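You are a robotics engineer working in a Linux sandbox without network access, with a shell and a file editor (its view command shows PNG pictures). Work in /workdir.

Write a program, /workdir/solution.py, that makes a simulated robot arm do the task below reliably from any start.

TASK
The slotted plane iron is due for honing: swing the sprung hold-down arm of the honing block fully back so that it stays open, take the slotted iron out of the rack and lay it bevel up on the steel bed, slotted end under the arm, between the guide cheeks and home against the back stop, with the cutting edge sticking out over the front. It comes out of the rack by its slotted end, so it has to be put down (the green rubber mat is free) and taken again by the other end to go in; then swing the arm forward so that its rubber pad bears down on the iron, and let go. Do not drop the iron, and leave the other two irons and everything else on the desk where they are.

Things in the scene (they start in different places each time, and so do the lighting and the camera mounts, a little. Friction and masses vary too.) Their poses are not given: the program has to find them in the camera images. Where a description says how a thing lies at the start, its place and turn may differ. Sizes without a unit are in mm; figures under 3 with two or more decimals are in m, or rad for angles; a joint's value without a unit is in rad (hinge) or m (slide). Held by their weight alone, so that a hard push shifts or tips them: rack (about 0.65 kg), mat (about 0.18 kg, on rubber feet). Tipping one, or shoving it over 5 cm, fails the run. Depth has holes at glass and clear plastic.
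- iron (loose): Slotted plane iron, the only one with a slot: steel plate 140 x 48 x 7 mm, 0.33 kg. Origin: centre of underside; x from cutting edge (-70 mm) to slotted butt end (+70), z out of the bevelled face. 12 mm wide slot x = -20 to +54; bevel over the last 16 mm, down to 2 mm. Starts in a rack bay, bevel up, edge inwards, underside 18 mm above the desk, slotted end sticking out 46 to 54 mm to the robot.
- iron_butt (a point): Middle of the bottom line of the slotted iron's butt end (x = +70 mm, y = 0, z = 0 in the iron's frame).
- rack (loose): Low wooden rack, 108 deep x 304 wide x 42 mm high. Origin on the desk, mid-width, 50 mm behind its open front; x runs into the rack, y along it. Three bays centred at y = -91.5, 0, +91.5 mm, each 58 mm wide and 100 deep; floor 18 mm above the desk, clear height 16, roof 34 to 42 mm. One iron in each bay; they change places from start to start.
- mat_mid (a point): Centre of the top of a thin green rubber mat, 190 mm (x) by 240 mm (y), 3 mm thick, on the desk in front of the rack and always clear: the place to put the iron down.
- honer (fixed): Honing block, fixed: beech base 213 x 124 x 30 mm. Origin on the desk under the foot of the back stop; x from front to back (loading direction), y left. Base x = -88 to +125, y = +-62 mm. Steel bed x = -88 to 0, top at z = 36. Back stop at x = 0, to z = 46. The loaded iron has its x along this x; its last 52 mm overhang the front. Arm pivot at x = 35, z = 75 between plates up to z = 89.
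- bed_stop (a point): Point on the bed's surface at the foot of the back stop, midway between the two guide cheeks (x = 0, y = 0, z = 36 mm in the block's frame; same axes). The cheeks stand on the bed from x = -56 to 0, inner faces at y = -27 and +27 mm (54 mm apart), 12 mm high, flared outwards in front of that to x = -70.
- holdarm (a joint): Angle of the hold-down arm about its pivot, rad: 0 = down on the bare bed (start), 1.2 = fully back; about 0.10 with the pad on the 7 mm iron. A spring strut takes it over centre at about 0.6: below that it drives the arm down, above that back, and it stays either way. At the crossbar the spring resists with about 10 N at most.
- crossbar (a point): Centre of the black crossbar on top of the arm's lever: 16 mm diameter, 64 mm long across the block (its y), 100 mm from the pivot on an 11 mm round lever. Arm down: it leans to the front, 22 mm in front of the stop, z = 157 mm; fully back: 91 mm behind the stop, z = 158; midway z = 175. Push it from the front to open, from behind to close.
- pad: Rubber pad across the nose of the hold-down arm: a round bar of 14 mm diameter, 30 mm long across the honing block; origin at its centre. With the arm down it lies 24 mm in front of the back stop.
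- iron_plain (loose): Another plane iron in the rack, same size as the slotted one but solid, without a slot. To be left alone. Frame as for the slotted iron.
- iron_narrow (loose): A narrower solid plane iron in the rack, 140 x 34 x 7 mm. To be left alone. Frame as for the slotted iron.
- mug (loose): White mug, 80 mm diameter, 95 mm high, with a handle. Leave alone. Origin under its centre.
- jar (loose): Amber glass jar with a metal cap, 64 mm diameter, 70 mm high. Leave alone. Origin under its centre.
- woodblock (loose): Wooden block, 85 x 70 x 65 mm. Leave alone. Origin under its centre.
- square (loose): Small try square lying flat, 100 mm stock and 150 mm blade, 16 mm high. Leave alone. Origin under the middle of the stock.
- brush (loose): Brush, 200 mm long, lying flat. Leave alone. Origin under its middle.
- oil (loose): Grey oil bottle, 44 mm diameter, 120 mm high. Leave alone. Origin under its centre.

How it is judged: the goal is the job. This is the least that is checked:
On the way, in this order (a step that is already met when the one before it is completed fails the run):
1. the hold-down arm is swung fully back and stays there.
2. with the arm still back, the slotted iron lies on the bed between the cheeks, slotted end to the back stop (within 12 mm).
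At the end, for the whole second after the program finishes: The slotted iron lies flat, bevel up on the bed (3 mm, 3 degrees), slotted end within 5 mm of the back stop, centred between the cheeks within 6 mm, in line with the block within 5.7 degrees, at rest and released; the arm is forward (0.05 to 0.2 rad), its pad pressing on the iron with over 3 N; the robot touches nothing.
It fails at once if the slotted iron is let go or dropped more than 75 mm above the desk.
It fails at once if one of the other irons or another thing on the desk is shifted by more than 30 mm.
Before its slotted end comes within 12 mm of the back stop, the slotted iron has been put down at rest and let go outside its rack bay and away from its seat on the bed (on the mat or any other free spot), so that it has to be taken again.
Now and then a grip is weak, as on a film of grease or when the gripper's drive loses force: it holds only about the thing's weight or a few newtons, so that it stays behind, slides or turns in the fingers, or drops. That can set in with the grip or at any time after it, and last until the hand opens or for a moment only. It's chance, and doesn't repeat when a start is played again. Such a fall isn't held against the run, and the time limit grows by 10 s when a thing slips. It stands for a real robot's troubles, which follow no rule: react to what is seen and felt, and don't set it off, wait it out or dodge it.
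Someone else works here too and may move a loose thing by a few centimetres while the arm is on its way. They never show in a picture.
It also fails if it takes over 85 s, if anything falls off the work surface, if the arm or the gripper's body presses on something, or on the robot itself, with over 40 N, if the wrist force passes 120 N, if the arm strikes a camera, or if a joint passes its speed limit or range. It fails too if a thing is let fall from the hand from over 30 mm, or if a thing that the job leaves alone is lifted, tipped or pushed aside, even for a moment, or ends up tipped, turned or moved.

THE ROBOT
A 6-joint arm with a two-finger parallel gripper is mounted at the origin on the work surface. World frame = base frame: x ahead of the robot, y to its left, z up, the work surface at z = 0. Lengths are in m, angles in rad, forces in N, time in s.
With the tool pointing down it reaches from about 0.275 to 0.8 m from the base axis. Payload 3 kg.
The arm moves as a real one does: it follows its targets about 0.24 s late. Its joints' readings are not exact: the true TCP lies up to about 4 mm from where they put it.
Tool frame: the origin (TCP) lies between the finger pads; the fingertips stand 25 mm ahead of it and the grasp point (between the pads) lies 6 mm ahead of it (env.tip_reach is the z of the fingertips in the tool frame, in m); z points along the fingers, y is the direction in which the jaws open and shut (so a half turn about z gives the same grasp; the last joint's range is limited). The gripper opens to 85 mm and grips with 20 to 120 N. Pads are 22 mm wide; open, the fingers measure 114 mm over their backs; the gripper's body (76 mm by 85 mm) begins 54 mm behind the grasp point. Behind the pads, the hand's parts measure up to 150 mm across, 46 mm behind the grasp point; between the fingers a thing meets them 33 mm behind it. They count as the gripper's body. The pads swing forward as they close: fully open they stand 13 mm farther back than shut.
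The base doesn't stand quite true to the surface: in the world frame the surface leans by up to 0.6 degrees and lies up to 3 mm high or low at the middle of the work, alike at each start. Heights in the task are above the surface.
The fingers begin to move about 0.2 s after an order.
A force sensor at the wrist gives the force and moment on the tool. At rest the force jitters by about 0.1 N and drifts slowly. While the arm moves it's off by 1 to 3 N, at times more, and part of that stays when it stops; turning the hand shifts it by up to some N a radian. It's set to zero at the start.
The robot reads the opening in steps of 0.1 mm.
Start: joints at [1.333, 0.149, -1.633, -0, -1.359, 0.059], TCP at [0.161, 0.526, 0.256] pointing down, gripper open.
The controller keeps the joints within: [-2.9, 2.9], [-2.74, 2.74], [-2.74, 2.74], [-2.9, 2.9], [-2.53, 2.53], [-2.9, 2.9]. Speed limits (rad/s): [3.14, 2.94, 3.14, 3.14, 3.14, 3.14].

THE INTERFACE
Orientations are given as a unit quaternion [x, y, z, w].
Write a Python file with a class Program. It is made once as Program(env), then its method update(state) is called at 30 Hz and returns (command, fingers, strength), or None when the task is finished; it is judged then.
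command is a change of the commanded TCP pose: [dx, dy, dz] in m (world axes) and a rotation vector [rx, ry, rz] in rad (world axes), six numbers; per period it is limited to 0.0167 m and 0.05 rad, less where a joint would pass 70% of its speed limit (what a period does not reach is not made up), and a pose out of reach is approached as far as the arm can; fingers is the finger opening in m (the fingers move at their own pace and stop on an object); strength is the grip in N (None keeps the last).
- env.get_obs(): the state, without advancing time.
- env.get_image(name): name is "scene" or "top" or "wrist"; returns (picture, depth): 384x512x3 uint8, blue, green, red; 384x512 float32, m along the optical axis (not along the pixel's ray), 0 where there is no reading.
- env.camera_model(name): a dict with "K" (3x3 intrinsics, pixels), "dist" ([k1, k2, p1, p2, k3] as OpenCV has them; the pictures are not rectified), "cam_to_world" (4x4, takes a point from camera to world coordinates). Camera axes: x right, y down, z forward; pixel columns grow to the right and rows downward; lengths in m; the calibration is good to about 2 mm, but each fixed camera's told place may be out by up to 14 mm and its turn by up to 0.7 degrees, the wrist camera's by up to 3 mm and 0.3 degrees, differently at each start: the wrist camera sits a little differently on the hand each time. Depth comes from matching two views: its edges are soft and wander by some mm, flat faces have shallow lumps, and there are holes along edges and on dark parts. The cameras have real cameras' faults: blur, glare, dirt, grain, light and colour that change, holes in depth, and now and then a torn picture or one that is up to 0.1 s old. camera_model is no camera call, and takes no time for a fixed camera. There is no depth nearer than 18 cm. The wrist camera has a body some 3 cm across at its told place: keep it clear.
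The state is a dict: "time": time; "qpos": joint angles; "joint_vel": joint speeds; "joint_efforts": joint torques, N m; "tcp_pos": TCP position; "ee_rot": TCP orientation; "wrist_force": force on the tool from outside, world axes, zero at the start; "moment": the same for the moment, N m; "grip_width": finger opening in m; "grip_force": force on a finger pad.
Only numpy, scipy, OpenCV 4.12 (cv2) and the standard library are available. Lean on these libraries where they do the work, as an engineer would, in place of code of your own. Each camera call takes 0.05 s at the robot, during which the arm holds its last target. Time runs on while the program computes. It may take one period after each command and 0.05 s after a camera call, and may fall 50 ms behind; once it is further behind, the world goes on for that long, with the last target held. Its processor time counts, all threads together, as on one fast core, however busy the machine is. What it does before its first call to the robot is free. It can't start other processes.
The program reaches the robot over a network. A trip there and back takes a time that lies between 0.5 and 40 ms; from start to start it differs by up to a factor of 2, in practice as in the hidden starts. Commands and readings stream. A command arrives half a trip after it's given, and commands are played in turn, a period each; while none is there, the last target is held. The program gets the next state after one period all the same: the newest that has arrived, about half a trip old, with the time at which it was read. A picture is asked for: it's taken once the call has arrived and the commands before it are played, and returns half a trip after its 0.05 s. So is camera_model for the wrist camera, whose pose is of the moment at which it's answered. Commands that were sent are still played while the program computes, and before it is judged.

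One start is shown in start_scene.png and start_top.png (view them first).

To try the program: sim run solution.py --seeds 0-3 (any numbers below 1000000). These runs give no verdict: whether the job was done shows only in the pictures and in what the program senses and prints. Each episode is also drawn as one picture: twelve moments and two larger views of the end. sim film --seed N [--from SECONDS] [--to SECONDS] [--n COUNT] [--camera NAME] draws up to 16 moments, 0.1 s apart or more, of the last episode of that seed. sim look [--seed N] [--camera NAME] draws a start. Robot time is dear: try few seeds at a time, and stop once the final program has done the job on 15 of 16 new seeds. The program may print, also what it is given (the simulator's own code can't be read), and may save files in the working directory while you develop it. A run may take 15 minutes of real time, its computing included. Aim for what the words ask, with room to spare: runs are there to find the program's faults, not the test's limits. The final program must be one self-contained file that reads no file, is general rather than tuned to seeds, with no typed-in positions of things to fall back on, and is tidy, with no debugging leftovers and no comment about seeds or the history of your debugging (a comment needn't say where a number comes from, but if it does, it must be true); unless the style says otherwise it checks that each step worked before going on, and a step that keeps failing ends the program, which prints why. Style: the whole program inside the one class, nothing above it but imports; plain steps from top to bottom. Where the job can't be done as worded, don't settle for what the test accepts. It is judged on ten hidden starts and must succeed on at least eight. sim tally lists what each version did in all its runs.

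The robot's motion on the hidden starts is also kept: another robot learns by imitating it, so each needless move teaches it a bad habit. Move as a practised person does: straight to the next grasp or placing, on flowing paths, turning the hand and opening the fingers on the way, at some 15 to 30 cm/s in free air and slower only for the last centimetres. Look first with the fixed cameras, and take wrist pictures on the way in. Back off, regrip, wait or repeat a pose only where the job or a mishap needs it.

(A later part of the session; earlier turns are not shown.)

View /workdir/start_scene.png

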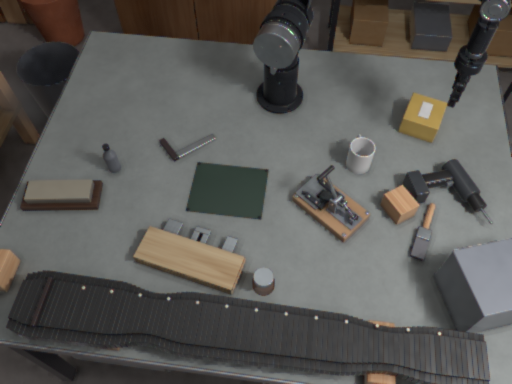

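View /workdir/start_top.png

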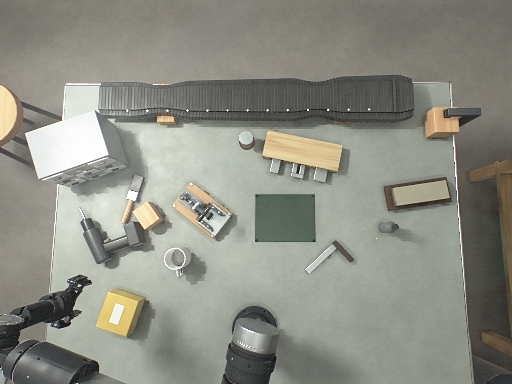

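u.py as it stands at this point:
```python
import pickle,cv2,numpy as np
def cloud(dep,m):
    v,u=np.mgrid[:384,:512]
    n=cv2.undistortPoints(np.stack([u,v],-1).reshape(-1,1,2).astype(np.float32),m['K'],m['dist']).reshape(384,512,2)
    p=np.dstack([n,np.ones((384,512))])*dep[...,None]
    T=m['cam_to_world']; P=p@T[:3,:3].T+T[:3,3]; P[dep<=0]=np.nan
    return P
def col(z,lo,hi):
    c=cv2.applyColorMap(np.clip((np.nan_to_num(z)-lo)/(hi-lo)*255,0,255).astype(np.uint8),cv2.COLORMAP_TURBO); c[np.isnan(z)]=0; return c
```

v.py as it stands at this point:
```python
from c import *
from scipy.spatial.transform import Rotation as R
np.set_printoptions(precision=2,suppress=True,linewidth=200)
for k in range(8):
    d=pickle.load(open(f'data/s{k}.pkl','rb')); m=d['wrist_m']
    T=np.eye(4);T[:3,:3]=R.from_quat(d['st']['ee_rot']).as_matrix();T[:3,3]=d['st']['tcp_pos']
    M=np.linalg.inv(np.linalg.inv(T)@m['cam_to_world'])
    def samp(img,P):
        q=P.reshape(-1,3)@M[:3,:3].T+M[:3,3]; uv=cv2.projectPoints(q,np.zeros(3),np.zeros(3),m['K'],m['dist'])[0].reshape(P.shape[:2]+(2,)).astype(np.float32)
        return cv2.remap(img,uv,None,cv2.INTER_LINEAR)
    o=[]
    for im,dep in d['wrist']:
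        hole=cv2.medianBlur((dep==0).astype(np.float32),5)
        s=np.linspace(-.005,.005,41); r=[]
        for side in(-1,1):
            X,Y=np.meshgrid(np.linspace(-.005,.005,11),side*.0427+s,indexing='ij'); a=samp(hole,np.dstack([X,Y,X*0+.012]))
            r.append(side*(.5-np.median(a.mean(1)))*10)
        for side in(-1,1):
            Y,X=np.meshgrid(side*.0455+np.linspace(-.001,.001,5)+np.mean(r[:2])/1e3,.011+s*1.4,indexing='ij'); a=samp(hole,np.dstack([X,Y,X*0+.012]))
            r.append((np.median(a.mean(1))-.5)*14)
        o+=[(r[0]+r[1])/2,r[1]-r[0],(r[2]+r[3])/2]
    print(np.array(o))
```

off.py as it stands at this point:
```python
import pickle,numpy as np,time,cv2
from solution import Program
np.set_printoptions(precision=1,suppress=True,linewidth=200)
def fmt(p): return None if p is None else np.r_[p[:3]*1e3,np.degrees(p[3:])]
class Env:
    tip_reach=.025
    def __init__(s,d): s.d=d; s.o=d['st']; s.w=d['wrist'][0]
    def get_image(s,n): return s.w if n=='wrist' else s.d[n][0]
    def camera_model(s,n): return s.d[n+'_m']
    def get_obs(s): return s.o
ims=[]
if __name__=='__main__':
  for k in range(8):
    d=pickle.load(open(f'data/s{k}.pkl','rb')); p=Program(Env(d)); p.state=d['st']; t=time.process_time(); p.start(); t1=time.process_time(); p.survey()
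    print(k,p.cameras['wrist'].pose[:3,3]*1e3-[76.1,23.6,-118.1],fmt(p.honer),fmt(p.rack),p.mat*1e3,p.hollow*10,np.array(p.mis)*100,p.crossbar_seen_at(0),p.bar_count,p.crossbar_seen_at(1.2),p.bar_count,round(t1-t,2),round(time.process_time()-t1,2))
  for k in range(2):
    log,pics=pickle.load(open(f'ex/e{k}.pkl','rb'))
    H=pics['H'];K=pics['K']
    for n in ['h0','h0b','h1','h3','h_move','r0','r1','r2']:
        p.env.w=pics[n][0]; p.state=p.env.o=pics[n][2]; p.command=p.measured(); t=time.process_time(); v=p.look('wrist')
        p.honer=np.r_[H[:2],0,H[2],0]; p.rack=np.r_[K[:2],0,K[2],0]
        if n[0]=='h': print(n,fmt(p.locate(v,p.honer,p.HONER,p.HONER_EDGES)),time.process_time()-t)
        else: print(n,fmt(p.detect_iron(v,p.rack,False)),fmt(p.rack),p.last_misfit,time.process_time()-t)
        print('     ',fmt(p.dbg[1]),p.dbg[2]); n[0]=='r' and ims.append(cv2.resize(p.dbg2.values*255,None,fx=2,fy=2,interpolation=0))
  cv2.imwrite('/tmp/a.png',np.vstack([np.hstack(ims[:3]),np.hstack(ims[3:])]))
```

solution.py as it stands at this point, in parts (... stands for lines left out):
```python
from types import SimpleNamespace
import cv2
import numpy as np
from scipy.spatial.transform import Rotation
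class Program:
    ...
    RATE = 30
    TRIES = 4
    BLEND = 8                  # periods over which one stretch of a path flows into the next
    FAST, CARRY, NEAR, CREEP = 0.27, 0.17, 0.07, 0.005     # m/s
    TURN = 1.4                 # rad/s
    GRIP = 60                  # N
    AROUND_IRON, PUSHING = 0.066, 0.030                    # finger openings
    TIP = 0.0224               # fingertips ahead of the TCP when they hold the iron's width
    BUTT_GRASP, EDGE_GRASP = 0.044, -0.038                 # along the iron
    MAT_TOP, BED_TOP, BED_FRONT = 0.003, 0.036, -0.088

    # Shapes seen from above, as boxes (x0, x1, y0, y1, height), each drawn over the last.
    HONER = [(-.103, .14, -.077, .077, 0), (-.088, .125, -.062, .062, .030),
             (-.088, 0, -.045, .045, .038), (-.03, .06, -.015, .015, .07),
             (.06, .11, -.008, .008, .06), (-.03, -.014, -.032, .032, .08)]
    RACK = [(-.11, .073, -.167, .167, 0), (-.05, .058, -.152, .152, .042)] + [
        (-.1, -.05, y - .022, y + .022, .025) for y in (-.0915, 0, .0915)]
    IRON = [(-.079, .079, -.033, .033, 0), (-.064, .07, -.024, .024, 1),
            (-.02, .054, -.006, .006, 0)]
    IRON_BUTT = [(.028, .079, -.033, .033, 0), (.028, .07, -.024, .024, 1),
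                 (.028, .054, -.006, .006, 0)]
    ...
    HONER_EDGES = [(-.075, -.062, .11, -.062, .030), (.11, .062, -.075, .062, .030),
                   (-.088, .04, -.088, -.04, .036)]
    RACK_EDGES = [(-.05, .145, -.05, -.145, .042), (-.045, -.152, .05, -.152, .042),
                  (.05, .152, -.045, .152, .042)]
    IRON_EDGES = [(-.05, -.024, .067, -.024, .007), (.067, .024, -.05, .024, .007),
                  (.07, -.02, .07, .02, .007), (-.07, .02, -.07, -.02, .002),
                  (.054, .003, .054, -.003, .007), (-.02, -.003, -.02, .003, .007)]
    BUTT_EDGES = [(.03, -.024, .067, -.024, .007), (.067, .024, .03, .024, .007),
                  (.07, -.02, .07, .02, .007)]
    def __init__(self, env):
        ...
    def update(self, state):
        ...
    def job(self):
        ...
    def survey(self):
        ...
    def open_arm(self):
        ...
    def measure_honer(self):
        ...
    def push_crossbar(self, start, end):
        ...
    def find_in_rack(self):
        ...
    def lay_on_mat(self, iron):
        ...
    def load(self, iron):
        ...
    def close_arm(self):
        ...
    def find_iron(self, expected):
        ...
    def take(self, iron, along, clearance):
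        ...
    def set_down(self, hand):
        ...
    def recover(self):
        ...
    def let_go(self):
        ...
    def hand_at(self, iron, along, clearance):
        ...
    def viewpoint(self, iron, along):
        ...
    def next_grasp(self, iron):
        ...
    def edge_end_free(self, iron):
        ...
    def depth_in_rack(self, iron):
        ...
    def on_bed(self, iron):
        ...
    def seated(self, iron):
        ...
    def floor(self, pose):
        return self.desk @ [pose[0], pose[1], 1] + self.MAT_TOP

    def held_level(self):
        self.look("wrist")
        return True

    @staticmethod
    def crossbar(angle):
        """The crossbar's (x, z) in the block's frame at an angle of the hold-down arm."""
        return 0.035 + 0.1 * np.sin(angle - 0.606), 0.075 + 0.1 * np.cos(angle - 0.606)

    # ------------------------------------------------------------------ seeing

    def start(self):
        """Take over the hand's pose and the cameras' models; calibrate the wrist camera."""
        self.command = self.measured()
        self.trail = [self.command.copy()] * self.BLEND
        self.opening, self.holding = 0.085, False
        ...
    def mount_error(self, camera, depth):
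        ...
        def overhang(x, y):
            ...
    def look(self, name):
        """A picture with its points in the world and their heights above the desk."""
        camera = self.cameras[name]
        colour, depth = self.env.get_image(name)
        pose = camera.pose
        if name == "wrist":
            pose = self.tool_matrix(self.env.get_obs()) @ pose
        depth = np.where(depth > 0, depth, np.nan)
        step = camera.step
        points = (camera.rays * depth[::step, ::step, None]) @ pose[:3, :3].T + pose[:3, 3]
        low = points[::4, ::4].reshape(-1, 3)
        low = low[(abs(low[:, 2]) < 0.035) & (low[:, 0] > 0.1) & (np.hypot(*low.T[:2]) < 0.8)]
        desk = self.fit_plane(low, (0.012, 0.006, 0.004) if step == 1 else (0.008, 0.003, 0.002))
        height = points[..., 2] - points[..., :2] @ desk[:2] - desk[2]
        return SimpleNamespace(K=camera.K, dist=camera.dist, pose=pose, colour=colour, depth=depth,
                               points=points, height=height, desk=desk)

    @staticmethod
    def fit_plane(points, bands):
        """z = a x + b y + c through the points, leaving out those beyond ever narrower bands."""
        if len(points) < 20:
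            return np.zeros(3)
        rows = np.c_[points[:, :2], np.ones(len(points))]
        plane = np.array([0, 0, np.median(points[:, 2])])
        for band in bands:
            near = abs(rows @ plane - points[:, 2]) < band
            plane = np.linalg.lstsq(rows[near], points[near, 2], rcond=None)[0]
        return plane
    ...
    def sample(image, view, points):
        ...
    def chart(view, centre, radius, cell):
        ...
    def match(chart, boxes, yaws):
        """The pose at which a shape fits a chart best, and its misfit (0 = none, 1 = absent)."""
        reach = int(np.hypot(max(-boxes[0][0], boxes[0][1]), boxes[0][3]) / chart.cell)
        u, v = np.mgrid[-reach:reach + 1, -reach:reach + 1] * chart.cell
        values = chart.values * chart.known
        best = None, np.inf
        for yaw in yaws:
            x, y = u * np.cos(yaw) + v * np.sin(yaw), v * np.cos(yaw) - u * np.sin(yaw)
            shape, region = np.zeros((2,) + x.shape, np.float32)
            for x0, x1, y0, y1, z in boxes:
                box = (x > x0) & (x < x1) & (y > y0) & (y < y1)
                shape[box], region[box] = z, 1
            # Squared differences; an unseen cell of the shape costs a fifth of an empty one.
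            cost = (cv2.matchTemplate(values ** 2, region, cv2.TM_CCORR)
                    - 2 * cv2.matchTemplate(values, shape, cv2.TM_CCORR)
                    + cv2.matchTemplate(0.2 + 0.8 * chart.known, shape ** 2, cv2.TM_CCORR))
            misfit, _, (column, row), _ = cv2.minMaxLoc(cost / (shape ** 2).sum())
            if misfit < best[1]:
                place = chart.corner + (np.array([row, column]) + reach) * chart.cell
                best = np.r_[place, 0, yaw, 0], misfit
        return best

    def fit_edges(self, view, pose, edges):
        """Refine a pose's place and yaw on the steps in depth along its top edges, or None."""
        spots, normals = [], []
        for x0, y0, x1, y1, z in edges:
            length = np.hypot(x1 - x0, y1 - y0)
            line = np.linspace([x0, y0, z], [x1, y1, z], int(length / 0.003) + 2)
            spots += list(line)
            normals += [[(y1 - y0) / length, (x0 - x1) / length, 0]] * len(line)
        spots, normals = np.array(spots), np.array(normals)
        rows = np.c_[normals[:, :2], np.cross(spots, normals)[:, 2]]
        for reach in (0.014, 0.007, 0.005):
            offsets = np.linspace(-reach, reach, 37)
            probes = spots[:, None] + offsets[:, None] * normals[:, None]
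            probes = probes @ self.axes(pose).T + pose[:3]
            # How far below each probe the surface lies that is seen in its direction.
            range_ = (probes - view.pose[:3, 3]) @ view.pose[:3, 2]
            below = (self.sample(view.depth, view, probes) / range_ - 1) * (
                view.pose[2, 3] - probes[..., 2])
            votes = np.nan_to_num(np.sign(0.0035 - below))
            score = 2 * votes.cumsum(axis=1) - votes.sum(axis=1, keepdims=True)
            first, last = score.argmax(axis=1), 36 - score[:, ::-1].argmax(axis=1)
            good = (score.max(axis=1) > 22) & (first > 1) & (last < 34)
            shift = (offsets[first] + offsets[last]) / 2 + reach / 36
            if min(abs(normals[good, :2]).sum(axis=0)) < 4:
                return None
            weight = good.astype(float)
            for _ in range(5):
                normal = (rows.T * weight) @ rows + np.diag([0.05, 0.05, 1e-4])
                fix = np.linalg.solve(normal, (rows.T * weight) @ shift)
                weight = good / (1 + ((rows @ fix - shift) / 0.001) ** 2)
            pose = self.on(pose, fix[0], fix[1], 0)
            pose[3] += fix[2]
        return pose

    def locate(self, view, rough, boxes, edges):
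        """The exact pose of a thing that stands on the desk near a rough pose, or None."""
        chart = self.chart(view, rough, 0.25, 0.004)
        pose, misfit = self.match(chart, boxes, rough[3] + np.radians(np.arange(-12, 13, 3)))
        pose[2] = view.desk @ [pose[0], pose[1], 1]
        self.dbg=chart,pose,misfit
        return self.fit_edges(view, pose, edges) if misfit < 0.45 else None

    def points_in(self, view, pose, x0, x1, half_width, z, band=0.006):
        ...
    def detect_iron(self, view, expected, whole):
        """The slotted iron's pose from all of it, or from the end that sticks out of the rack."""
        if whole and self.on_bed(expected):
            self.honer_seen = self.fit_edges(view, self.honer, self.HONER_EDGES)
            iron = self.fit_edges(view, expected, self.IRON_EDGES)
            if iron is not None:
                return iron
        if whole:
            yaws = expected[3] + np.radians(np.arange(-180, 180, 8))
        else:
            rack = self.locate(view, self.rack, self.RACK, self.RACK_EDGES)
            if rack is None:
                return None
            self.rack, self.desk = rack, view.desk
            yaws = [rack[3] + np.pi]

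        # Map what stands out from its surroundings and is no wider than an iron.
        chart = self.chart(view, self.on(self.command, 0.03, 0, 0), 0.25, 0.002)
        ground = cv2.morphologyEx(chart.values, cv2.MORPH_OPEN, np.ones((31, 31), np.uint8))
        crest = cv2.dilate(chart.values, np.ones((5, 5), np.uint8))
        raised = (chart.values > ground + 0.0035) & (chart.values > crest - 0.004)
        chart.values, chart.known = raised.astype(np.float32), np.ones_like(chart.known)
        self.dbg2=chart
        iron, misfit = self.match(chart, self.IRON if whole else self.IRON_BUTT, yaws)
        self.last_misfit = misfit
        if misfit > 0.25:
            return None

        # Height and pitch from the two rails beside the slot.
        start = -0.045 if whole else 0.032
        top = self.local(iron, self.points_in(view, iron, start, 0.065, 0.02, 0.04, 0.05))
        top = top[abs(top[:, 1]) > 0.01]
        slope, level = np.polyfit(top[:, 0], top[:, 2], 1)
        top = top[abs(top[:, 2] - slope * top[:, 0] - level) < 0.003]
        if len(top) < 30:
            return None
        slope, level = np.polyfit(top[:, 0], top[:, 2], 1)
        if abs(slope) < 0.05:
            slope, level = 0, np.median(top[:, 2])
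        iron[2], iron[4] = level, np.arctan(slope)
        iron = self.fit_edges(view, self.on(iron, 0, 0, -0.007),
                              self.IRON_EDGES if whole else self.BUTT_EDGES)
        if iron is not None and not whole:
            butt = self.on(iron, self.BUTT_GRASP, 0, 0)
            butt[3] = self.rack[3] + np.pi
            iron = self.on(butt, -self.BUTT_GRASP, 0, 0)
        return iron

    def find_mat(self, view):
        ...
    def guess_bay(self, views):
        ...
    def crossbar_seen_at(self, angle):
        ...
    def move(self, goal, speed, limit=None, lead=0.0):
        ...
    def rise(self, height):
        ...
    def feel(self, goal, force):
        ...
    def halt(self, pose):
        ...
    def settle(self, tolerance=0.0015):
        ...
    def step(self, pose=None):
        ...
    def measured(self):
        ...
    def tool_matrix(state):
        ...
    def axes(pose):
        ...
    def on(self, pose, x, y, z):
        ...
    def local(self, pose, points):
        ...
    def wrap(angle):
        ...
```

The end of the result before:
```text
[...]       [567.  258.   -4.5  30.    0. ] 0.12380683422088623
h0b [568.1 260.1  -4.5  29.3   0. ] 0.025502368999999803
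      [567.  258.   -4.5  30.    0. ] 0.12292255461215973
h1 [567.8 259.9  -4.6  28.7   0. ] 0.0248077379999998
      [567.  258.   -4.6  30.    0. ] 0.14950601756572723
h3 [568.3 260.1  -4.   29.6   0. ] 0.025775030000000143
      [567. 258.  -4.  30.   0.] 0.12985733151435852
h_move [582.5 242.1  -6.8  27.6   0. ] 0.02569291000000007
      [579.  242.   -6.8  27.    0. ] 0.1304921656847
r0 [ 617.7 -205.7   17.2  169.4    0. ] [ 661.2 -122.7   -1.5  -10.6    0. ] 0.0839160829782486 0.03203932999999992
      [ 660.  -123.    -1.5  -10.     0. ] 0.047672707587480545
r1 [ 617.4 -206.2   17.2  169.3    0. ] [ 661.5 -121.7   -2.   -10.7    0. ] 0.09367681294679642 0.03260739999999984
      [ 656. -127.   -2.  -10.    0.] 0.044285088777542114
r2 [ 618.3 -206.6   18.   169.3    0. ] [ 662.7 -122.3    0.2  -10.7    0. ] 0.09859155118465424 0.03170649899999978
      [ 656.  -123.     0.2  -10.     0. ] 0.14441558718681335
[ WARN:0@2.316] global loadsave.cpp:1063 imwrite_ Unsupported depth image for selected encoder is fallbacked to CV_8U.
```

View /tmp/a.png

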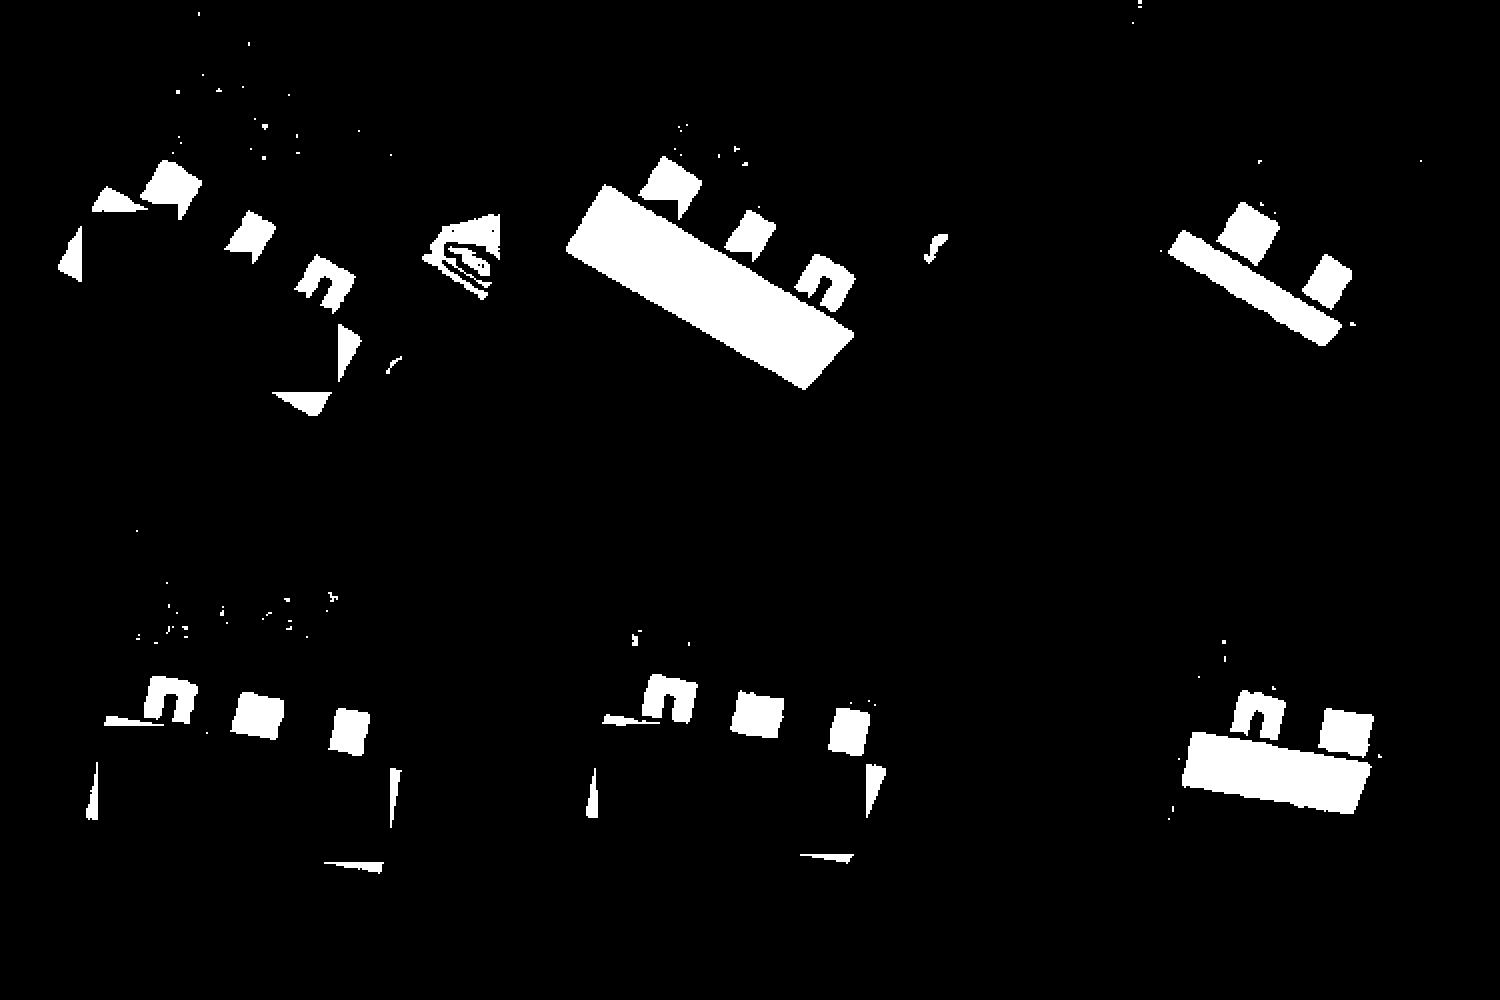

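```bash
cd /workdir; python3 - <<'E'
s=open('solution.py').read()
s=s.replace("""            shift = (offsets[first] + offsets[last]) / 2 + reach / 36
""","""            # A side face that is turned to the camera makes the step seem farther out.
            sight = self.local(pose, view.pose[:3, 3]) - spots
            flank = 0.0035 * np.maximum(0, (sight * normals).sum(axis=1) / sight[:, 2])
            shift = (offsets[first] + offsets[last]) / 2 + reach / 36 - flank
            self.res=np.where(good,shift,np.nan)
""")
open('solution.py','w').write(s)
E
cat > v.py <<'E'
from off import *
from u import col
d=pickle.load(open(f'data/s0.pkl','rb')); p=Program(Env(d)); p.state=d['st']; p.start()
for k in range(2):
    log,pics=pickle.load(open(f'ex/e{k}.pkl','rb')); H=pics['H']; row=[]
    for n in ['h0','h0b','h3']:
        p.env.w=pics[n][0]; p.state=p.env.o=pics[n][2]; p.command=p.measured(); v=p.look('wrist')
        h=p.locate(v,np.r_[H[:2],0,H[2],0],p.HONER,p.HONER_EDGES); print(fmt(h),fmt(p.command)); print(p.res[::2]*1e3)
        x,y=np.mgrid[.14:-.11:-.0005,.08:-.08:-.0005]; P=np.dstack([x,y,x*0+.03])@p.axes(h).T+h[:3]
        im=np.ascontiguousarray(np.nan_to_num(p.sample(v.colour.astype('f4'),v,P)).astype('u1')); im[::8,36]=im[::8,284]=im[456,::8]=(0,0,255)
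        row.append(im)
        if n!='h0b':
            L=p.local(h,v.points.reshape(-1,3)); L=L[np.isfinite(L[:,0])]; G=np.full((125,80),-1.); i=((.14-L[:,0])/.002).astype(int); j=((.08-L[:,1])/.002).astype(int); ok=(i>=0)&(i<125)&(j>=0)&(j<80); np.maximum.at(G,(i[ok],j[ok]),L[ok,2]); row.append(cv2.resize(col(G,0,.1),None,fx=4,fy=4,interpolation=0))
    ims.append(np.hstack(row))
cv2.imwrite('/tmp/a.png',np.vstack(ims))
E
python3 v.py
```

View /tmp/a.png

```text
[602.2 127.2  -5.3  55.6   0. ] [554.3  79.8 220.6  55.    0. ]
[ 0.1 -0.7 -1.  -0.1 -0.4 -0.7 -0.7 -0.4 -1.  -0.7  0.4 -0.7 -0.4 -1.  -1.  -1.3 -0.7 -1.  -1.3 -1.5 -1.3 -0.7 -1.  -1.  -1.3 -1.   nan  nan  nan  nan  nan  nan  nan  nan  nan  nan  nan -2.4 -1.8
 -2.9 -3.2 -2.9 -2.9 -2.4 -2.6 -1.  -2.9 -1.  -2.4 -2.6 -2.6 -1.8 -2.1 -2.4 -2.4 -1.8  nan -0.1  nan -0.4 -1.2 -2.1 -2.1  1.4  0.4  0.4 -0.1  0.1  1.  -0.1 -0.4 -0.1 -0.4 -0.7 -0.4  0.1  1.4]
[602.3 127.1  -5.2  55.3   0. ] [554.3  79.8 220.6  55.    0. ]
[ 0.1 -0.7 -1.3 -0.7 -0.7 -0.7 -1.  -1.3 -1.  -1.  -1.  -1.8 -0.7 -1.  -1.  -1.5 -1.5 -1.5 -1.3 -1.8 -1.  -0.4 -1.5 -1.8 -1.8 -1.5  nan  nan  nan  nan  nan  nan  nan  nan  nan  nan  nan -2.4 -2.1
 -2.6 -2.4 -2.4 -2.1 -2.6 -2.4 -1.5 -2.6 -0.7 -1.8 -2.1 -2.4 -2.1 -2.1 -2.1 -2.4 -1.8  nan  nan  nan  nan -1.8 -2.4 -1.8  0.4 -0.1  0.1  0.1  0.4  0.7 -0.1 -0.7 -0.4  0.1 -0.  -0.4  0.1  0.4]
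[602.6 126.9  -5.   56.3   0. ] [582.9 120.7 220.5  55.   -0. ]
[-1.4 -2.1 -1.8 -2.4 -2.6 -2.4 -1.5 -1.8 -1.5 -2.4 -1.8 -1.3 -1.5 -1.3 -0.7  0.4 -1.3 -1.5 -1.5 -1.3 -1.3 -1.3 -1.3 -0.4 -0.7 -1.5 -1.  -0.4 -0.4 -0.1 -0.7 -0.4  nan  nan -3.5 -3.5 -1.5 -2.6 -2.9
 -2.4 -3.2 -3.5 -2.6 -1.8 -2.4 -2.6 -1.8 -2.4 -1.5 -2.1 -1.8 -1.8 -1.3 -0.4 -1.  -1.3 -1.  -1.  -0.7  0.1 -1.  -1.3 -1.  -0.4  0.1  0.4  1.7  0.1  0.1 -1.  -1.  -0.7 -0.4 -0.1  0.1  nan  nan]
[567.9 262.2  -6.1  28.8   0. ] [515.7 220.3 220.6  30.   -0. ]
[ 0.4 -1.1 -1.  -1.5 -0.7 -0.4 -0.4  0.1 -0.4 -0.6 -0.1 -0.4 -1.  -1.3 -0.7 -0.7 -1.3 -1.  -1.  -0.7 -1.  -1.3 -1.5 -1.3 -1.3 -1.8 -1.   nan  nan  nan  nan  nan  nan  nan  nan  nan  nan -2.6 -2.1
 -3.2 -2.6 -2.9 -2.1 -2.1 -1.8 -2.4 -2.9 -2.4 -2.6 -2.4 -2.1 -2.1 -2.2 -1.5 -1.5  nan  nan  nan  nan  nan -1.8 -1.5 -1.8  0.1  0.4  0.7 -0.1 -0.1 -0.4 -1.  -0.   0.8  1.   0.7  0.1 -0.4 -0.4]
[567.9 262.   -6.1  29.2   0. ] [515.7 220.3 220.5  30.   -0. ]
[ 0.3 -0.  -1.8 -2.1 -1.  -0.4 -0.4  0.1 -0.7 -1.3 -0.7 -1.  -1.  -1.5 -1.  -0.7 -1.  -0.4 -0.7 -1.  -0.4 -1.3 -1.  -0.4 -0.7 -1.  -0.1  nan  nan  nan  nan  nan  nan  nan  nan  nan  nan -3.2 -2.9
 -4.3 -3.5 -2.9 -2.4 -2.4 -2.6 -2.6 -3.5 -2.6 -2.9 -2.4 -2.4 -2.4 -2.1 -1.5 -1.3  nan  nan  nan  nan  nan -1.3 -0.7 -1.3  0.1  0.4  0.4 -0.8 -0.1 -0.1 -1.3 -1.3  0.1  0.4  2.2  0.4 -0.7 -0.7]
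[568.  262.   -5.6  29.7   0. ] [559.1 245.3 220.5  30.   -0. ]
[-2.1 -2.1 -2.1 -1.8 -1.5 -1.5 -1.1 -1.8 -1.8 -1.  -1.3 -1.5 -1.3 -0.4 -0.7 -1.3 -1.  -1.  -1.3 -0.1 -0.4 -1.5 -0.7 -0.4 -0.4 -0.7 -0.1 -0.4 -1.  -0.4 -0.1 -0.1  nan  nan -3.5 -4.  -3.8 -3.5 -3.5
 -2.9 -3.2 -2.6 -3.5 -2.9 -2.6 -2.6 -2.1 -2.4 -2.6 -1.8 -1.8 -1.3 -1.5 -1.  -1.8 -2.1 -1.5 -1.8 -1.3 -1.  -0.4 -0.7 -0.7 -0.1  0.3 -1.  -0.4 -0.1 -0.1 -0.1 -0.7  0.4  1.   1.3  0.4 -0.1 -0.4]
```

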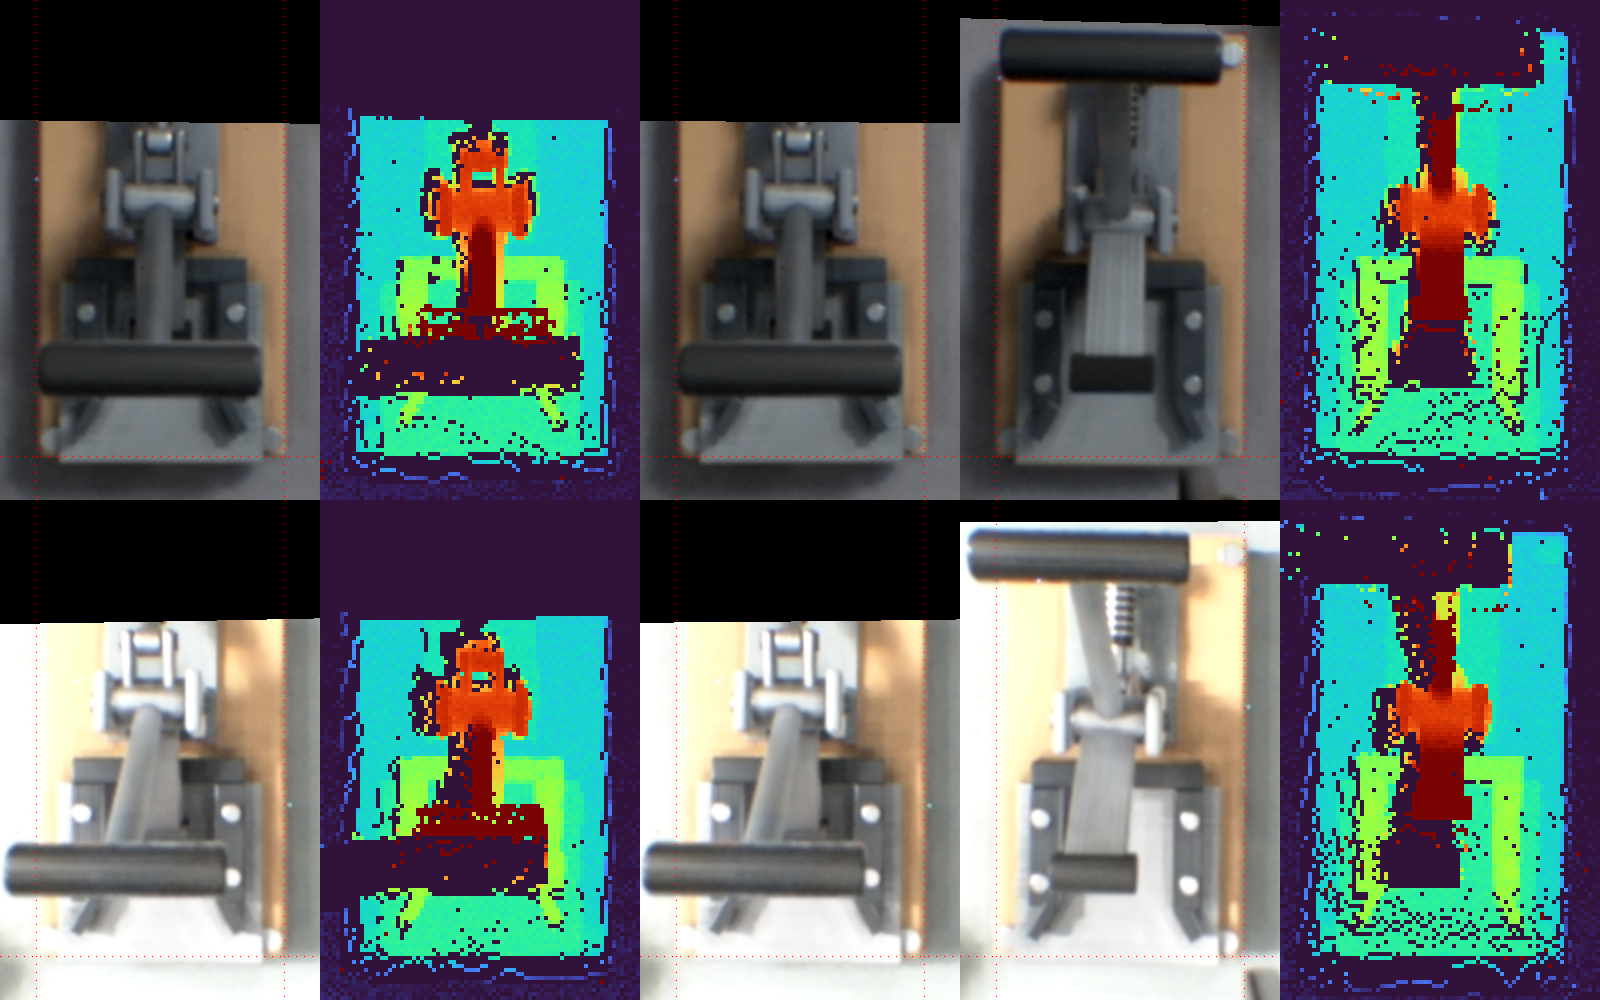

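```bash
cd /workdir; python3 - <<'E'
s=open('solution.py').read()
s=s.replace('''def fit_edges(self, view, pose, edges):
        """Refine a pose's place and yaw on the steps in depth along its top edges, or None."""''','''def fit_edges(self, view, pose, edges, drop=0.0035):
        """Refine a pose's place and yaw on the lines where the surface falls `drop` below its top
        edges. Soft edges shift all of them alike, which is fitted too. None if too few show."""''')
s=s.replace("np.cross(spots, normals)[:, 2]]","np.cross(spots, normals)[:, 2], np.ones(len(spots))]")
s=s.replace("np.sign(0.0035 - below)","np.sign(drop - below)").replace("flank = 0.0035 *","flank = drop *")
s=s.replace("np.diag([0.05, 0.05, 1e-4])","np.diag([0.05, 0.05, 1e-4, 0.5])").replace("shift) / 0.001) ** 2)","shift) / 0.0015) ** 2)")
s=s.replace("return self.fit_edges(view, pose, edges) if misfit < 0.45","return self.fit_edges(view, pose, edges, 0.01) if misfit < 0.35")
s=s.replace("chart = self.chart(view, rough, 0.25, 0.004)","chart = self.chart(view, rough, self.radius(boxes) + 0.06, 0.004)")
s=s.replace("reach = int(np.hypot(max(-boxes[0][0], boxes[0][1]), boxes[0][3]) / chart.cell)","reach = int(self.radius(boxes) / chart.cell)")
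s=s.replace('''    @staticmethod
    def match(chart,''','''    @staticmethod
    def radius(boxes):
        x0, x1, _, y1, _ = boxes[0]
        return np.hypot(max(-x0, x1), y1)

    def match(self, chart,''')
s=s.replace("""(-.088, 0, -.045, .045, .038), (-.03, .06, -.015, .015, .07),
             (.06, .11, -.008, .008, .06), (-.03, -.014, -.032, .032, .08)]""","""(-.088, 0, -.05, .05, .036), (-.056, .01, -.04, .04, .046),
             (-.03, .07, -.012, .012, .08), (.022, .048, -.024, .024, .08),
             (.07, .11, -.008, .008, .06), (-.03, -.014, -.032, .032, .08)]""")
s=s.replace("0.2 + 0.8 * chart.known","0.25 + 0.75 * chart.known").replace("a fifth of","a quarter of")
a=s.index("        chart.values, chart.known = raised"); b=s.index("        iron[2], iron[4] = level")
s=s[:a]+'''        outline = SimpleNamespace(values=raised.astype("f4"), known=np.ones_like(chart.known),
                                  corner=chart.corner, cell=chart.cell)
        self.dbg2=outline
        iron, misfit = self.match(outline, self.IRON if whole else self.IRON_BUTT, yaws)
        self.last_misfit = misfit

        # The slot must be open; the rails beside it give the height and the pitch.
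        places = np.argwhere(raised) * chart.cell + chart.corner
        tops = np.c_[places, chart.values[raised] + places @ view.desk[:2] + view.desk[2]]
        x, y, z = self.local(iron, tops).T
        in_slot = (x > 0.032) & (x < 0.05) & (abs(y) < 0.004)
        rails = (x > (-0.045 if whole else 0.032)) & (x < 0.066) & (abs(abs(y) - 0.015) < 0.005)
        self.in_slot=in_slot.sum()
        if misfit > 0.3 or in_slot.sum() * chart.cell ** 2 > 0.5 * 0.018 * 0.008:
            return None
        slope, level = np.polyfit(x[rails], z[rails], 1)
        rails &= abs(z - slope * x - level) < 0.004
        if rails.sum() < 30:
            return None
        slope, level = np.polyfit(x[rails], z[rails], 1)
        if abs(slope) < 0.05:
            slope, level = 0, np.median(z[rails])
'''+s[b:]
open('solution.py','w').write(s)
E
sed -i 's/p.last_misfit,/p.last_misfit,p.in_slot,/' off.py; OMP_NUM_THREADS=1 python3 off.py
```

```text
0 [ 2.2 -0.9  1.8] [585. 260.   0.  30.   0.] [ 670. -125.    0.  -10.    0.] [ 433.5 -118.7] [24.3  0.3  0.4] [7.4 5.4] True 89 False 0 0.03 0.14
1 [0.9 0.  0.7] [585. 200.   0.  45.   0.] [ 635. -245.    0.   -5.    0.] [ 427.7 -131.2] [ 0.1  0.  16. ] [6.3 5.9] True 83 False 0 0.03 0.14
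2 [ 0.   0.1 -2.5] [455. 175.   0.  40.   0.] [ 680. -190.    0.  -10.    0.] [ 417.3 -119.2] [ 0.2 13.8  0.2] [8.1 6.5] True 94 False 0 0.03 0.15
3 [ 3.7 -0.2 -0.7] [510. 260.   0.  30.   0.] [ 625. -140.    0.   -5.    0.] [ 438.1 -118.5] [ 0.4 21.7  0.6] [7.4 5.5] True 90 False 0 0.03 0.15
4 [2.  2.2 0.4] [600. 145.   0.  55.   0.] [ 645. -180.    0.  -30.    0.] [ 413.2 -103.1] [ 0.2  0.1 13. ] [7.4 5.5] True 87 False 0 0.03 0.14
5 [-1.3 -0.5 -1.6] [595. 140.   0.  55.   0.] [ 645. -145.    0.  -10.    0.] [ 423.5 -120.6] [ 0.2 -0.4 26. ] [6.7 6.1] True 79 False 0 0.03 0.15
6 [ 1.3 -0.8  1.5] [620. 110.   0.  40.   0.] [ 655. -170.    0.  -15.    0.] [ 424.9 -125.8] [21.3  0.2 -0.3] [7.3 6.8] True 109 False 0 0.03 0.15
7 [1.4 0.9 0.2] [515. 225.   0.  55.   0.] [ 640. -210.    0.  -25.    0.] [ 426.5 -123.6] [23.4  0.2  0.4] [7.3 6.1] True 94 False 0 0.03 0.15
h0 [603.1 124.   -3.7  55.6   0. ] 0.02323341599999984
      [604.2 125.2  -3.7  55.    0. ] 0.0917462706565857
h0b [603.  124.   -3.7  55.6   0. ] 0.02229608399999994
      [604.2 125.2  -3.7  55.    0. ] 0.09351907670497894
h1 [603.4 123.6  -3.7  55.5   0. ] 0.021882033000000023
      [604.2 125.2  -3.7  55.    0. ] 0.14049369096755981
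h3 [602.7 123.7  -3.4  55.6   0. ] 0.022234073999999993
      [604.2 125.2  -3.4  55.    0. ] 0.08481360971927643
h_move [612.3 110.1  -5.3  55.2   0. ] 0.022096383999999913
      [612.2 109.2  -5.3  55.    0. ] 0.07896069437265396
r0 [ 674.8 -104.3   16.4  149.1    0. ] [ 653.  -196.    -1.4  -30.9    0. ] 0.07242990285158157 0 0.031194167999999856
      [ 649.  -196.    -1.4  -30.     0. ] 0.05205373466014862
r1 [ 674.9 -104.9   16.7  149.     0. ] [ 654.5 -196.8   -2.5  -31.     0. ] 0.09433990716934204 0 0.031015607999999917
      [ 649.  -196.    -2.5  -30.     0. ] 0.0921749621629715
r2 None [ 655.7 -196.6   -0.8  -31.     0. ] 0.23584912717342377 36 0.028482093999999902
      [ 653.  -196.    -0.8  -33.     0. ] 0.20561432838439941
h0 [567.3 258.8  -4.5  28.7   0. ] 0.022922706000000126
      [569.2 260.2  -4.5  30.    0. ] 0.09248463809490204
h0b [567.3 258.7  -4.5  28.9   0. ] 0.02191431399999999
      [569.2 260.2  -4.5  30.    0. ] 0.09441985189914703
h1 [567.  258.2  -4.5  28.9   0. ] 0.021580692999999984
      [565.2 256.2  -4.5  30.    0. ] 0.12950457632541656
h3 [567.1 258.9  -4.   28.9   0. ] 0.02190627299999992
      [569.2 260.2  -4.   30.    0. ] 0.08640890568494797
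h_move [581.3 241.5  -6.8  27.2   0. ] 0.02212719399999985
      [581.2 240.2  -6.8  27.    0. ] 0.0944349393248558
r0 [ 617.2 -205.8   17.3  169.4    0. ] [ 659.1 -122.1   -1.5  -10.6    0. ] 0.0839160829782486 0 0.03075736700000009
      [ 662.  -121.    -1.5  -10.     0. ] 0.05160589888691902
r1 [ 617.2 -206.4   17.6  169.3    0. ] [ 661.  -122.    -2.   -10.7    0. ] 0.09882359951734543 0 0.03384354200000006
      [ 658. -125.   -2.  -10.    0.] 0.047038353979587555
r2 [ 617.9 -206.5   18.4  169.3    0. ] [ 662.1 -122.8    0.2  -10.7    0. ] 0.09859155118465424 0 0.031102958000000402
      [ 658.  -125.     0.2  -13.     0. ] 0.17768380045890808
[ WARN:0@2.044] global loadsave.cpp:1063 imwrite_ Unsupported depth image for selected encoder is fallbacked to CV_8U.
```

```bash
cd /workdir; sed -i 's/self.tool_matrix(self.env.get_obs()) @ pose/self.tool_matrix(self.state) @ pose/' solution.py; mkdir -p logs; cat > wrap.txt <<'E'


import pickle, functools, inspect
Base = Program
def fmt(p):
    if isinstance(p, np.ndarray) and p.shape == (5,): return str(np.round(np.r_[p[:3]*1e3, np.degrees(p[3:])], 1).tolist())
    return str(p) if isinstance(p, (bool, float, np.bool_, type(None), tuple)) else ''
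class Rec:
    def __init__(s, env, o): s.e = env; s.o = o; s.tip_reach = env.tip_reach
    def camera_model(s, n):
        m = s.e.camera_model(n); s.o.models[n] = m; return m
    def get_obs(s): return s.e.get_obs()
    def get_image(s, n):
        r = s.e.get_image(n); s.o.pics.append((n, r, s.o.state, s.o.where, getattr(s.o, 'grasp', None))); return r
class Program(Base):
    def __init__(s, env):
        s.log = []; s.pics = []; s.models = {}; s.where = ''; s.ev = []
        Base.__init__(s, Rec(env, s))
    def update(s, st):
        try: r = Base.update(s, st)
        except Exception:
            import traceback; print(traceback.format_exc()); r = None
        s.log.append((st, s.command.copy(), s.where))
        if r is None:
            tag = '%d_%d' % (s.models['top']['cam_to_world'][0, 3]*1e5, s.models['top']['cam_to_world'][2, 3]*1e4)
            print('log', tag)
            pickle.dump(dict(log=s.log, pics=s.pics, models=s.models, ev=s.ev, honer=getattr(s,'honer',None), rack=getattr(s,'rack',None), mount=s.cameras['wrist'].pose), open(f'logs/{tag}.pkl', 'wb'))
        return r
def hook(n):
    f = getattr(Base, n)
    def note(s, t0, r, i0):
        F = [l[0]['wrist_force'] for l in s.log[max(i0-1,0):]]
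        pk = np.linalg.norm(np.array(F) - F[0], axis=1).max() if F else 0
        x = EXTRA.get(n, lambda s: '')(s)
        s.ev.append((n, t0, s.state['time'], r))
        print(f"{t0:5.1f}-{s.state['time']:5.1f} {n} {fmt(r)} " + (f"F{pk:.0f} " if pk > 3 else '') + x)
    if inspect.isgeneratorfunction(f):
        def g(s, *a, **k):
            t0 = s.state['time']; w = s.where; s.where = n; i0 = len(s.log)
            r = yield from f(s, *a, **k); s.where = w; note(s, t0, r, i0); return r
    else:
        def g(s, *a, **k):
            t0 = s.state['time']; w = s.where; s.where = n; r = f(s, *a, **k); s.where = w; note(s, t0, r, len(s.log)+1); return r
    setattr(Program, n, g)
EXTRA = dict(measure_honer=lambda s: fmt(s.honer) + ' mount ' + str(np.round(s.cameras['wrist'].pose[:3, 3]*1e3 - [76.1, 23.6, -118.1], 1)),
    feel=lambda s: fmt(s.measured()) + ' inhoner ' + str(np.round(s.local(s.honer, s.measured()[:3])*1e3, 1)),
    take=lambda s: fmt(s.measured()) + ' w %.1f f %.0f' % (s.state['grip_width']*1e3, s.state['grip_force']),
    find_in_rack=lambda s: 'rack ' + fmt(s.rack),
    find_iron=lambda s: 'inhoner ' + str(np.round(s.local(s.honer, s.ev_last[:3])*1e3, 1)) if hasattr(s, 'ev_last') else '')
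for n in 'measure_honer push_crossbar crossbar_seen_at find_in_rack find_iron take feel held_level lay_on_mat load recover close_arm'.split():
    if hasattr(Base, n): hook(n)
_d = Base.detect_iron
def _det(s, *a, **k):
    r = _d(s, *a, **k)
    if r is not None: s.ev_last = r
    else: print('   no iron', k, a[2:])
    return r
Program.detect_iron = _det
E
cat > go.sh <<'E'
cat solution.py wrap.txt $2 > dev.py; sim run dev.py --seeds $1
E
sh go.sh 0-1
```

```text
seed 0: ran (56.98 s, 0.17 s of it while the program computed)
  peaks (forces smoothed over 0.04 s; joint_speed as a share of its limit): {'wrist_N': 47.37, 'joint_speed': 0.5}
  printed:
      0.0-  2.9 measure_honer None [566.9, 260.6, -5.0, 28.8, 0.0] mount [ 2.1 -0.8  1.6]
      2.9-  4.9 push_crossbar None F25 
      6.8-  6.8 crossbar_seen_at True 
      6.8-  7.6 find_in_rack [618.8, -204.5, 16.7, 169.4, 0.0] rack [662.7, -120.8, -1.5, -10.6, 0.0]
      7.6-  9.4 take True F9 [575.8, -196.2, 38.1, -10.6, 0.1] w 46.1 f 64
     12.4- 14.3 feel True F8 [424.2, -74.4, 24.5, -95.0, 0.1] inhoner [-286.3 -225.    29.5]
      7.6- 14.6 lay_on_mat [420.3, -118.4, 4.7, 85.0, -0.0] F23 
     14.6- 17.8 find_iron [419.0, -113.7, 1.9, 83.2, 0.0] F7 inhoner [-309.8 -257.     6.9]
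     17.8- 19.7 take True F27 [415.1, -151.2, 26.3, 83.2, 0.1] w 46.0 f 57
    The iron slipped or met something; putting it down to take it afresh.
     20.1- 20.4 recover [419.4, -113.3, 5.2, 83.2, 0.1] F28 
     17.8- 20.4 load [419.4, -113.3, 5.2, 83.2, 0.1] F41 
     20.4- 21.6 find_iron [416.8, -113.9, 1.8, 83.1, 0.0] inhoner [-311.8 -256.     6.8]
     21.6- 23.5 take True F27 [412.7, -151.4, 26.2, 83.0, 0.1] w 46.1 f 57
    The iron slipped or met something; putting it down to take it afresh.
     23.8- 24.1 recover [417.2, -113.4, 5.2, 83.0, 0.1] F28 
     21.6- 24.1 load [417.2, -113.4, 5.2, 83.0, 0.1] F41 
     24.1- 25.3 find_iron [414.3, -113.4, 1.8, 82.9, 0.0] inhoner [-313.7 -254.4    6.8]
     25.3- 27.2 take True F30 [410.2, -151.0, 26.3, 82.9, 0.0] w 46.1 f 56
    The iron slipped or met something; putting it down to take it afresh.
     27.6- 27.9 recover [414.8, -113.1, 5.1, 82.9, 0.0] F28 
     25.3- 27.9 load [414.8, -113.1, 5.1, 82.9, 0.0] F43 
     27.9- 29.0 find_iron [412.0, -112.7, 1.8, 82.8, 0.0] inhoner [-315.4 -252.7    6.8]
     29.0- 30.9 take True F29 [407.8, -150.3, 26.2, 82.8, 0.0] w 46.1 f 57
    The iron slipped or met something; putting it down to take it afresh.
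     33.0- 33.3 recover [414.0, 127.8, 36.4, 37.3, 0.0] F4 
     29.0- 33.3 load [414.0, 127.8, 36.4, 37.3, 0.0] F42 
     33.3- 35.6 find_iron [406.3, 105.0, -4.0, 41.1, 0.0] F4 inhoner [-215.7  -59.1    1. ]
     35.6- 39.1 take True F39 [378.2, 83.0, 20.4, 40.8, 0.1] w 46.2 f 57
    The iron slipped or met something; putting it down to take it afresh.
     39.4- 39.7 recover [406.8, 107.3, 1.8, 40.8, 0.1] F13 
     35.6- 39.7 load [406.8, 107.3, 1.8, 40.8, 0.1] F46 
     39.7- 42.2 find_iron [405.1, 106.4, -3.8, 39.3, 0.0] inhoner [-216.   -57.3    1.2]
     42.2- 45.6 take True F37 [376.2, 85.6, 20.5, 38.9, 0.1] w 46.2 f 57
    The iron slipped or met something; putting it down to take it afresh.
     46.1- 46.5 recover [404.0, 112.9, 15.3, 38.1, -0.3] 
     42.2- 46.5 load [404.0, 112.9, 15.3, 38.1, -0.3] F48 
     46.5- 49.0 find_iron [402.0, 109.6, -3.9, 38.7, 0.0] inhoner [-217.2  -53.     1.1]
     49.0- 52.4 take True F38 [372.8, 88.9, 20.4, 38.3, 0.1] w 46.2 f 57
    The iron slipped or met something; putting it down to take it afresh.
     52.8- 53.1 recover [402.5, 112.0, 1.8, 38.4, 0.1] F13 
     49.0- 53.1 load [402.5, 112.0, 1.8, 38.4, 0.1] F47 
     53.1- 55.5 find_iron [400.8, 110.9, -3.8, 36.4, 0.0] inhoner [-217.6  -51.3    1.2]
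    Stopped: the iron could not be brought home on the bed
    log 34342_12452
seed 1: ran (45.19 s, 0.05 s of it while the program computed)
  peaks (forces smoothed over 0.04 s; joint_speed as a share of its limit): {'wrist_N': 37.17, 'joint_speed': 0.46}
  printed:
      0.0-  3.3 measure_honer None [604.5, 123.8, -2.7, 55.6, 0.0] mount [2.3 2.2 0.1]
      3.3-  5.3 push_crossbar None F25 
      6.5-  6.5 crossbar_seen_at True 
      6.5-  7.7 find_in_rack [674.7, -106.1, 16.8, 148.9, 0.0] rack [653.5, -200.5, -0.0, -31.1, 0.0]
      7.7-  9.4 take True [637.3, -83.2, 38.1, -31.1, 0.1] w 45.9 f 62
     12.2- 14.3 feel True F6 [416.2, -74.9, 24.6, -87.1, 0.1] inhoner [-270.4   43.    27.2]
      7.7- 14.6 lay_on_mat [418.3, -119.2, 4.8, 92.9, -0.0] F22 
     14.6- 17.8 find_iron [418.5, -113.6, 3.0, 93.0, 0.0] F4 inhoner [-301.    19.3    5.7]
     17.8- 19.6 take True [420.9, -151.2, 27.4, 93.0, 0.1] w 45.9 f 55
    The iron slipped or met something; putting it down to take it afresh.
     20.0- 20.3 recover [419.0, -113.1, 7.3, 92.9, 0.1] F19 
     17.8- 20.3 load [419.0, -113.1, 7.3, 92.9, 0.1] F35 
     20.3- 21.4 find_iron [416.7, -113.4, 3.1, 92.9, 0.0] inhoner [-301.8   20.9    5.7]
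     21.4- 23.4 take True [419.0, -151.1, 27.4, 92.9, 0.1] w 45.9 f 55
    The iron slipped or met something; putting it down to take it afresh.
     23.7- 24.0 recover [417.1, -112.9, 7.3, 92.8, 0.1] F18 
     21.4- 24.0 load [417.1, -112.9, 7.3, 92.8, 0.1] F35 
     24.0- 25.2 find_iron [414.7, -113.3, 3.0, 93.2, 0.0] inhoner [-302.9   22.6    5.7]
     25.2- 27.0 take True [417.2, -150.6, 27.4, 93.3, 0.1] w 45.9 f 55
    The iron slipped or met something; putting it down to take it afresh.
     27.4- 27.7 recover [415.1, -112.5, 7.3, 93.2, 0.1] F19 
     25.2- 27.7 load [415.1, -112.5, 7.3, 93.2, 0.1] F37 
     27.7- 28.8 find_iron [413.2, -113.5, 3.0, 93.4, 0.0] inhoner [-303.9   23.7    5.6]
     28.8- 30.7 take True [415.7, -151.3, 27.4, 93.4, 0.0] w 45.9 f 56
    The iron slipped or met something; putting it down to take it afresh.
     31.2- 31.6 recover [418.0, -106.7, 21.5, 90.5, 0.1] 
     28.8- 31.6 load [418.0, -106.7, 21.5, 90.5, 0.1] F35 
     31.6- 32.8 find_iron [411.1, -113.5, 3.0, 92.7, 0.0] inhoner [-305.1   25.4    5.6]
     32.8- 34.7 take True [413.3, -151.4, 27.4, 92.8, 0.0] w 45.9 f 55
    The iron slipped or met something; putting it down to take it afresh.
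     35.0- 35.3 recover [411.6, -113.2, 7.3, 92.7, 0.0] F19 
     32.8- 35.3 load [411.6, -113.2, 7.3, 92.7, 0.0] F36 
     35.3- 36.5 find_iron [409.3, -113.1, 3.0, 92.8, 0.0] inhoner [-305.7   27.2    5.7]
     36.5- 38.3 take True [411.5, -150.9, 27.4, 92.9, 0.0] w 45.9 f 55
    The iron slipped or met something; putting it down to take it afresh.
     38.7- 39.0 recover [409.7, -112.7, 7.3, 92.8, 0.0] F18 
     36.5- 39.0 load [409.7, -112.7, 7.3, 92.8, 0.0] F35 
     39.0- 40.1 find_iron [407.6, -113.1, 3.1, 92.9, 0.0] inhoner [-306.7   28.5    5.7]
     40.1- 42.0 take True [410.0, -150.5, 27.5, 93.0, 0.0] w 45.9 f 55
    The iron slipped or met something; putting it down to take it afresh.
     42.4- 42.6 recover [408.1, -112.3, 7.3, 92.9, 0.0] F19 
     40.1- 42.6 load [408.1, -112.3, 7.3, 92.9, 0.0] F38 
     42.6- 43.8 find_iron [406.1, -112.8, 3.0, 93.1, 0.0] inhoner [-307.3   30.     5.6]
    Stopped: the iron could not be brought home on the bed
    log 31607_12599
seed 0 drawn, picture: /workdir/pics/film_12_0.png
seed 1 drawn, picture: /workdir/pics/film_12_1.png
2 run
```

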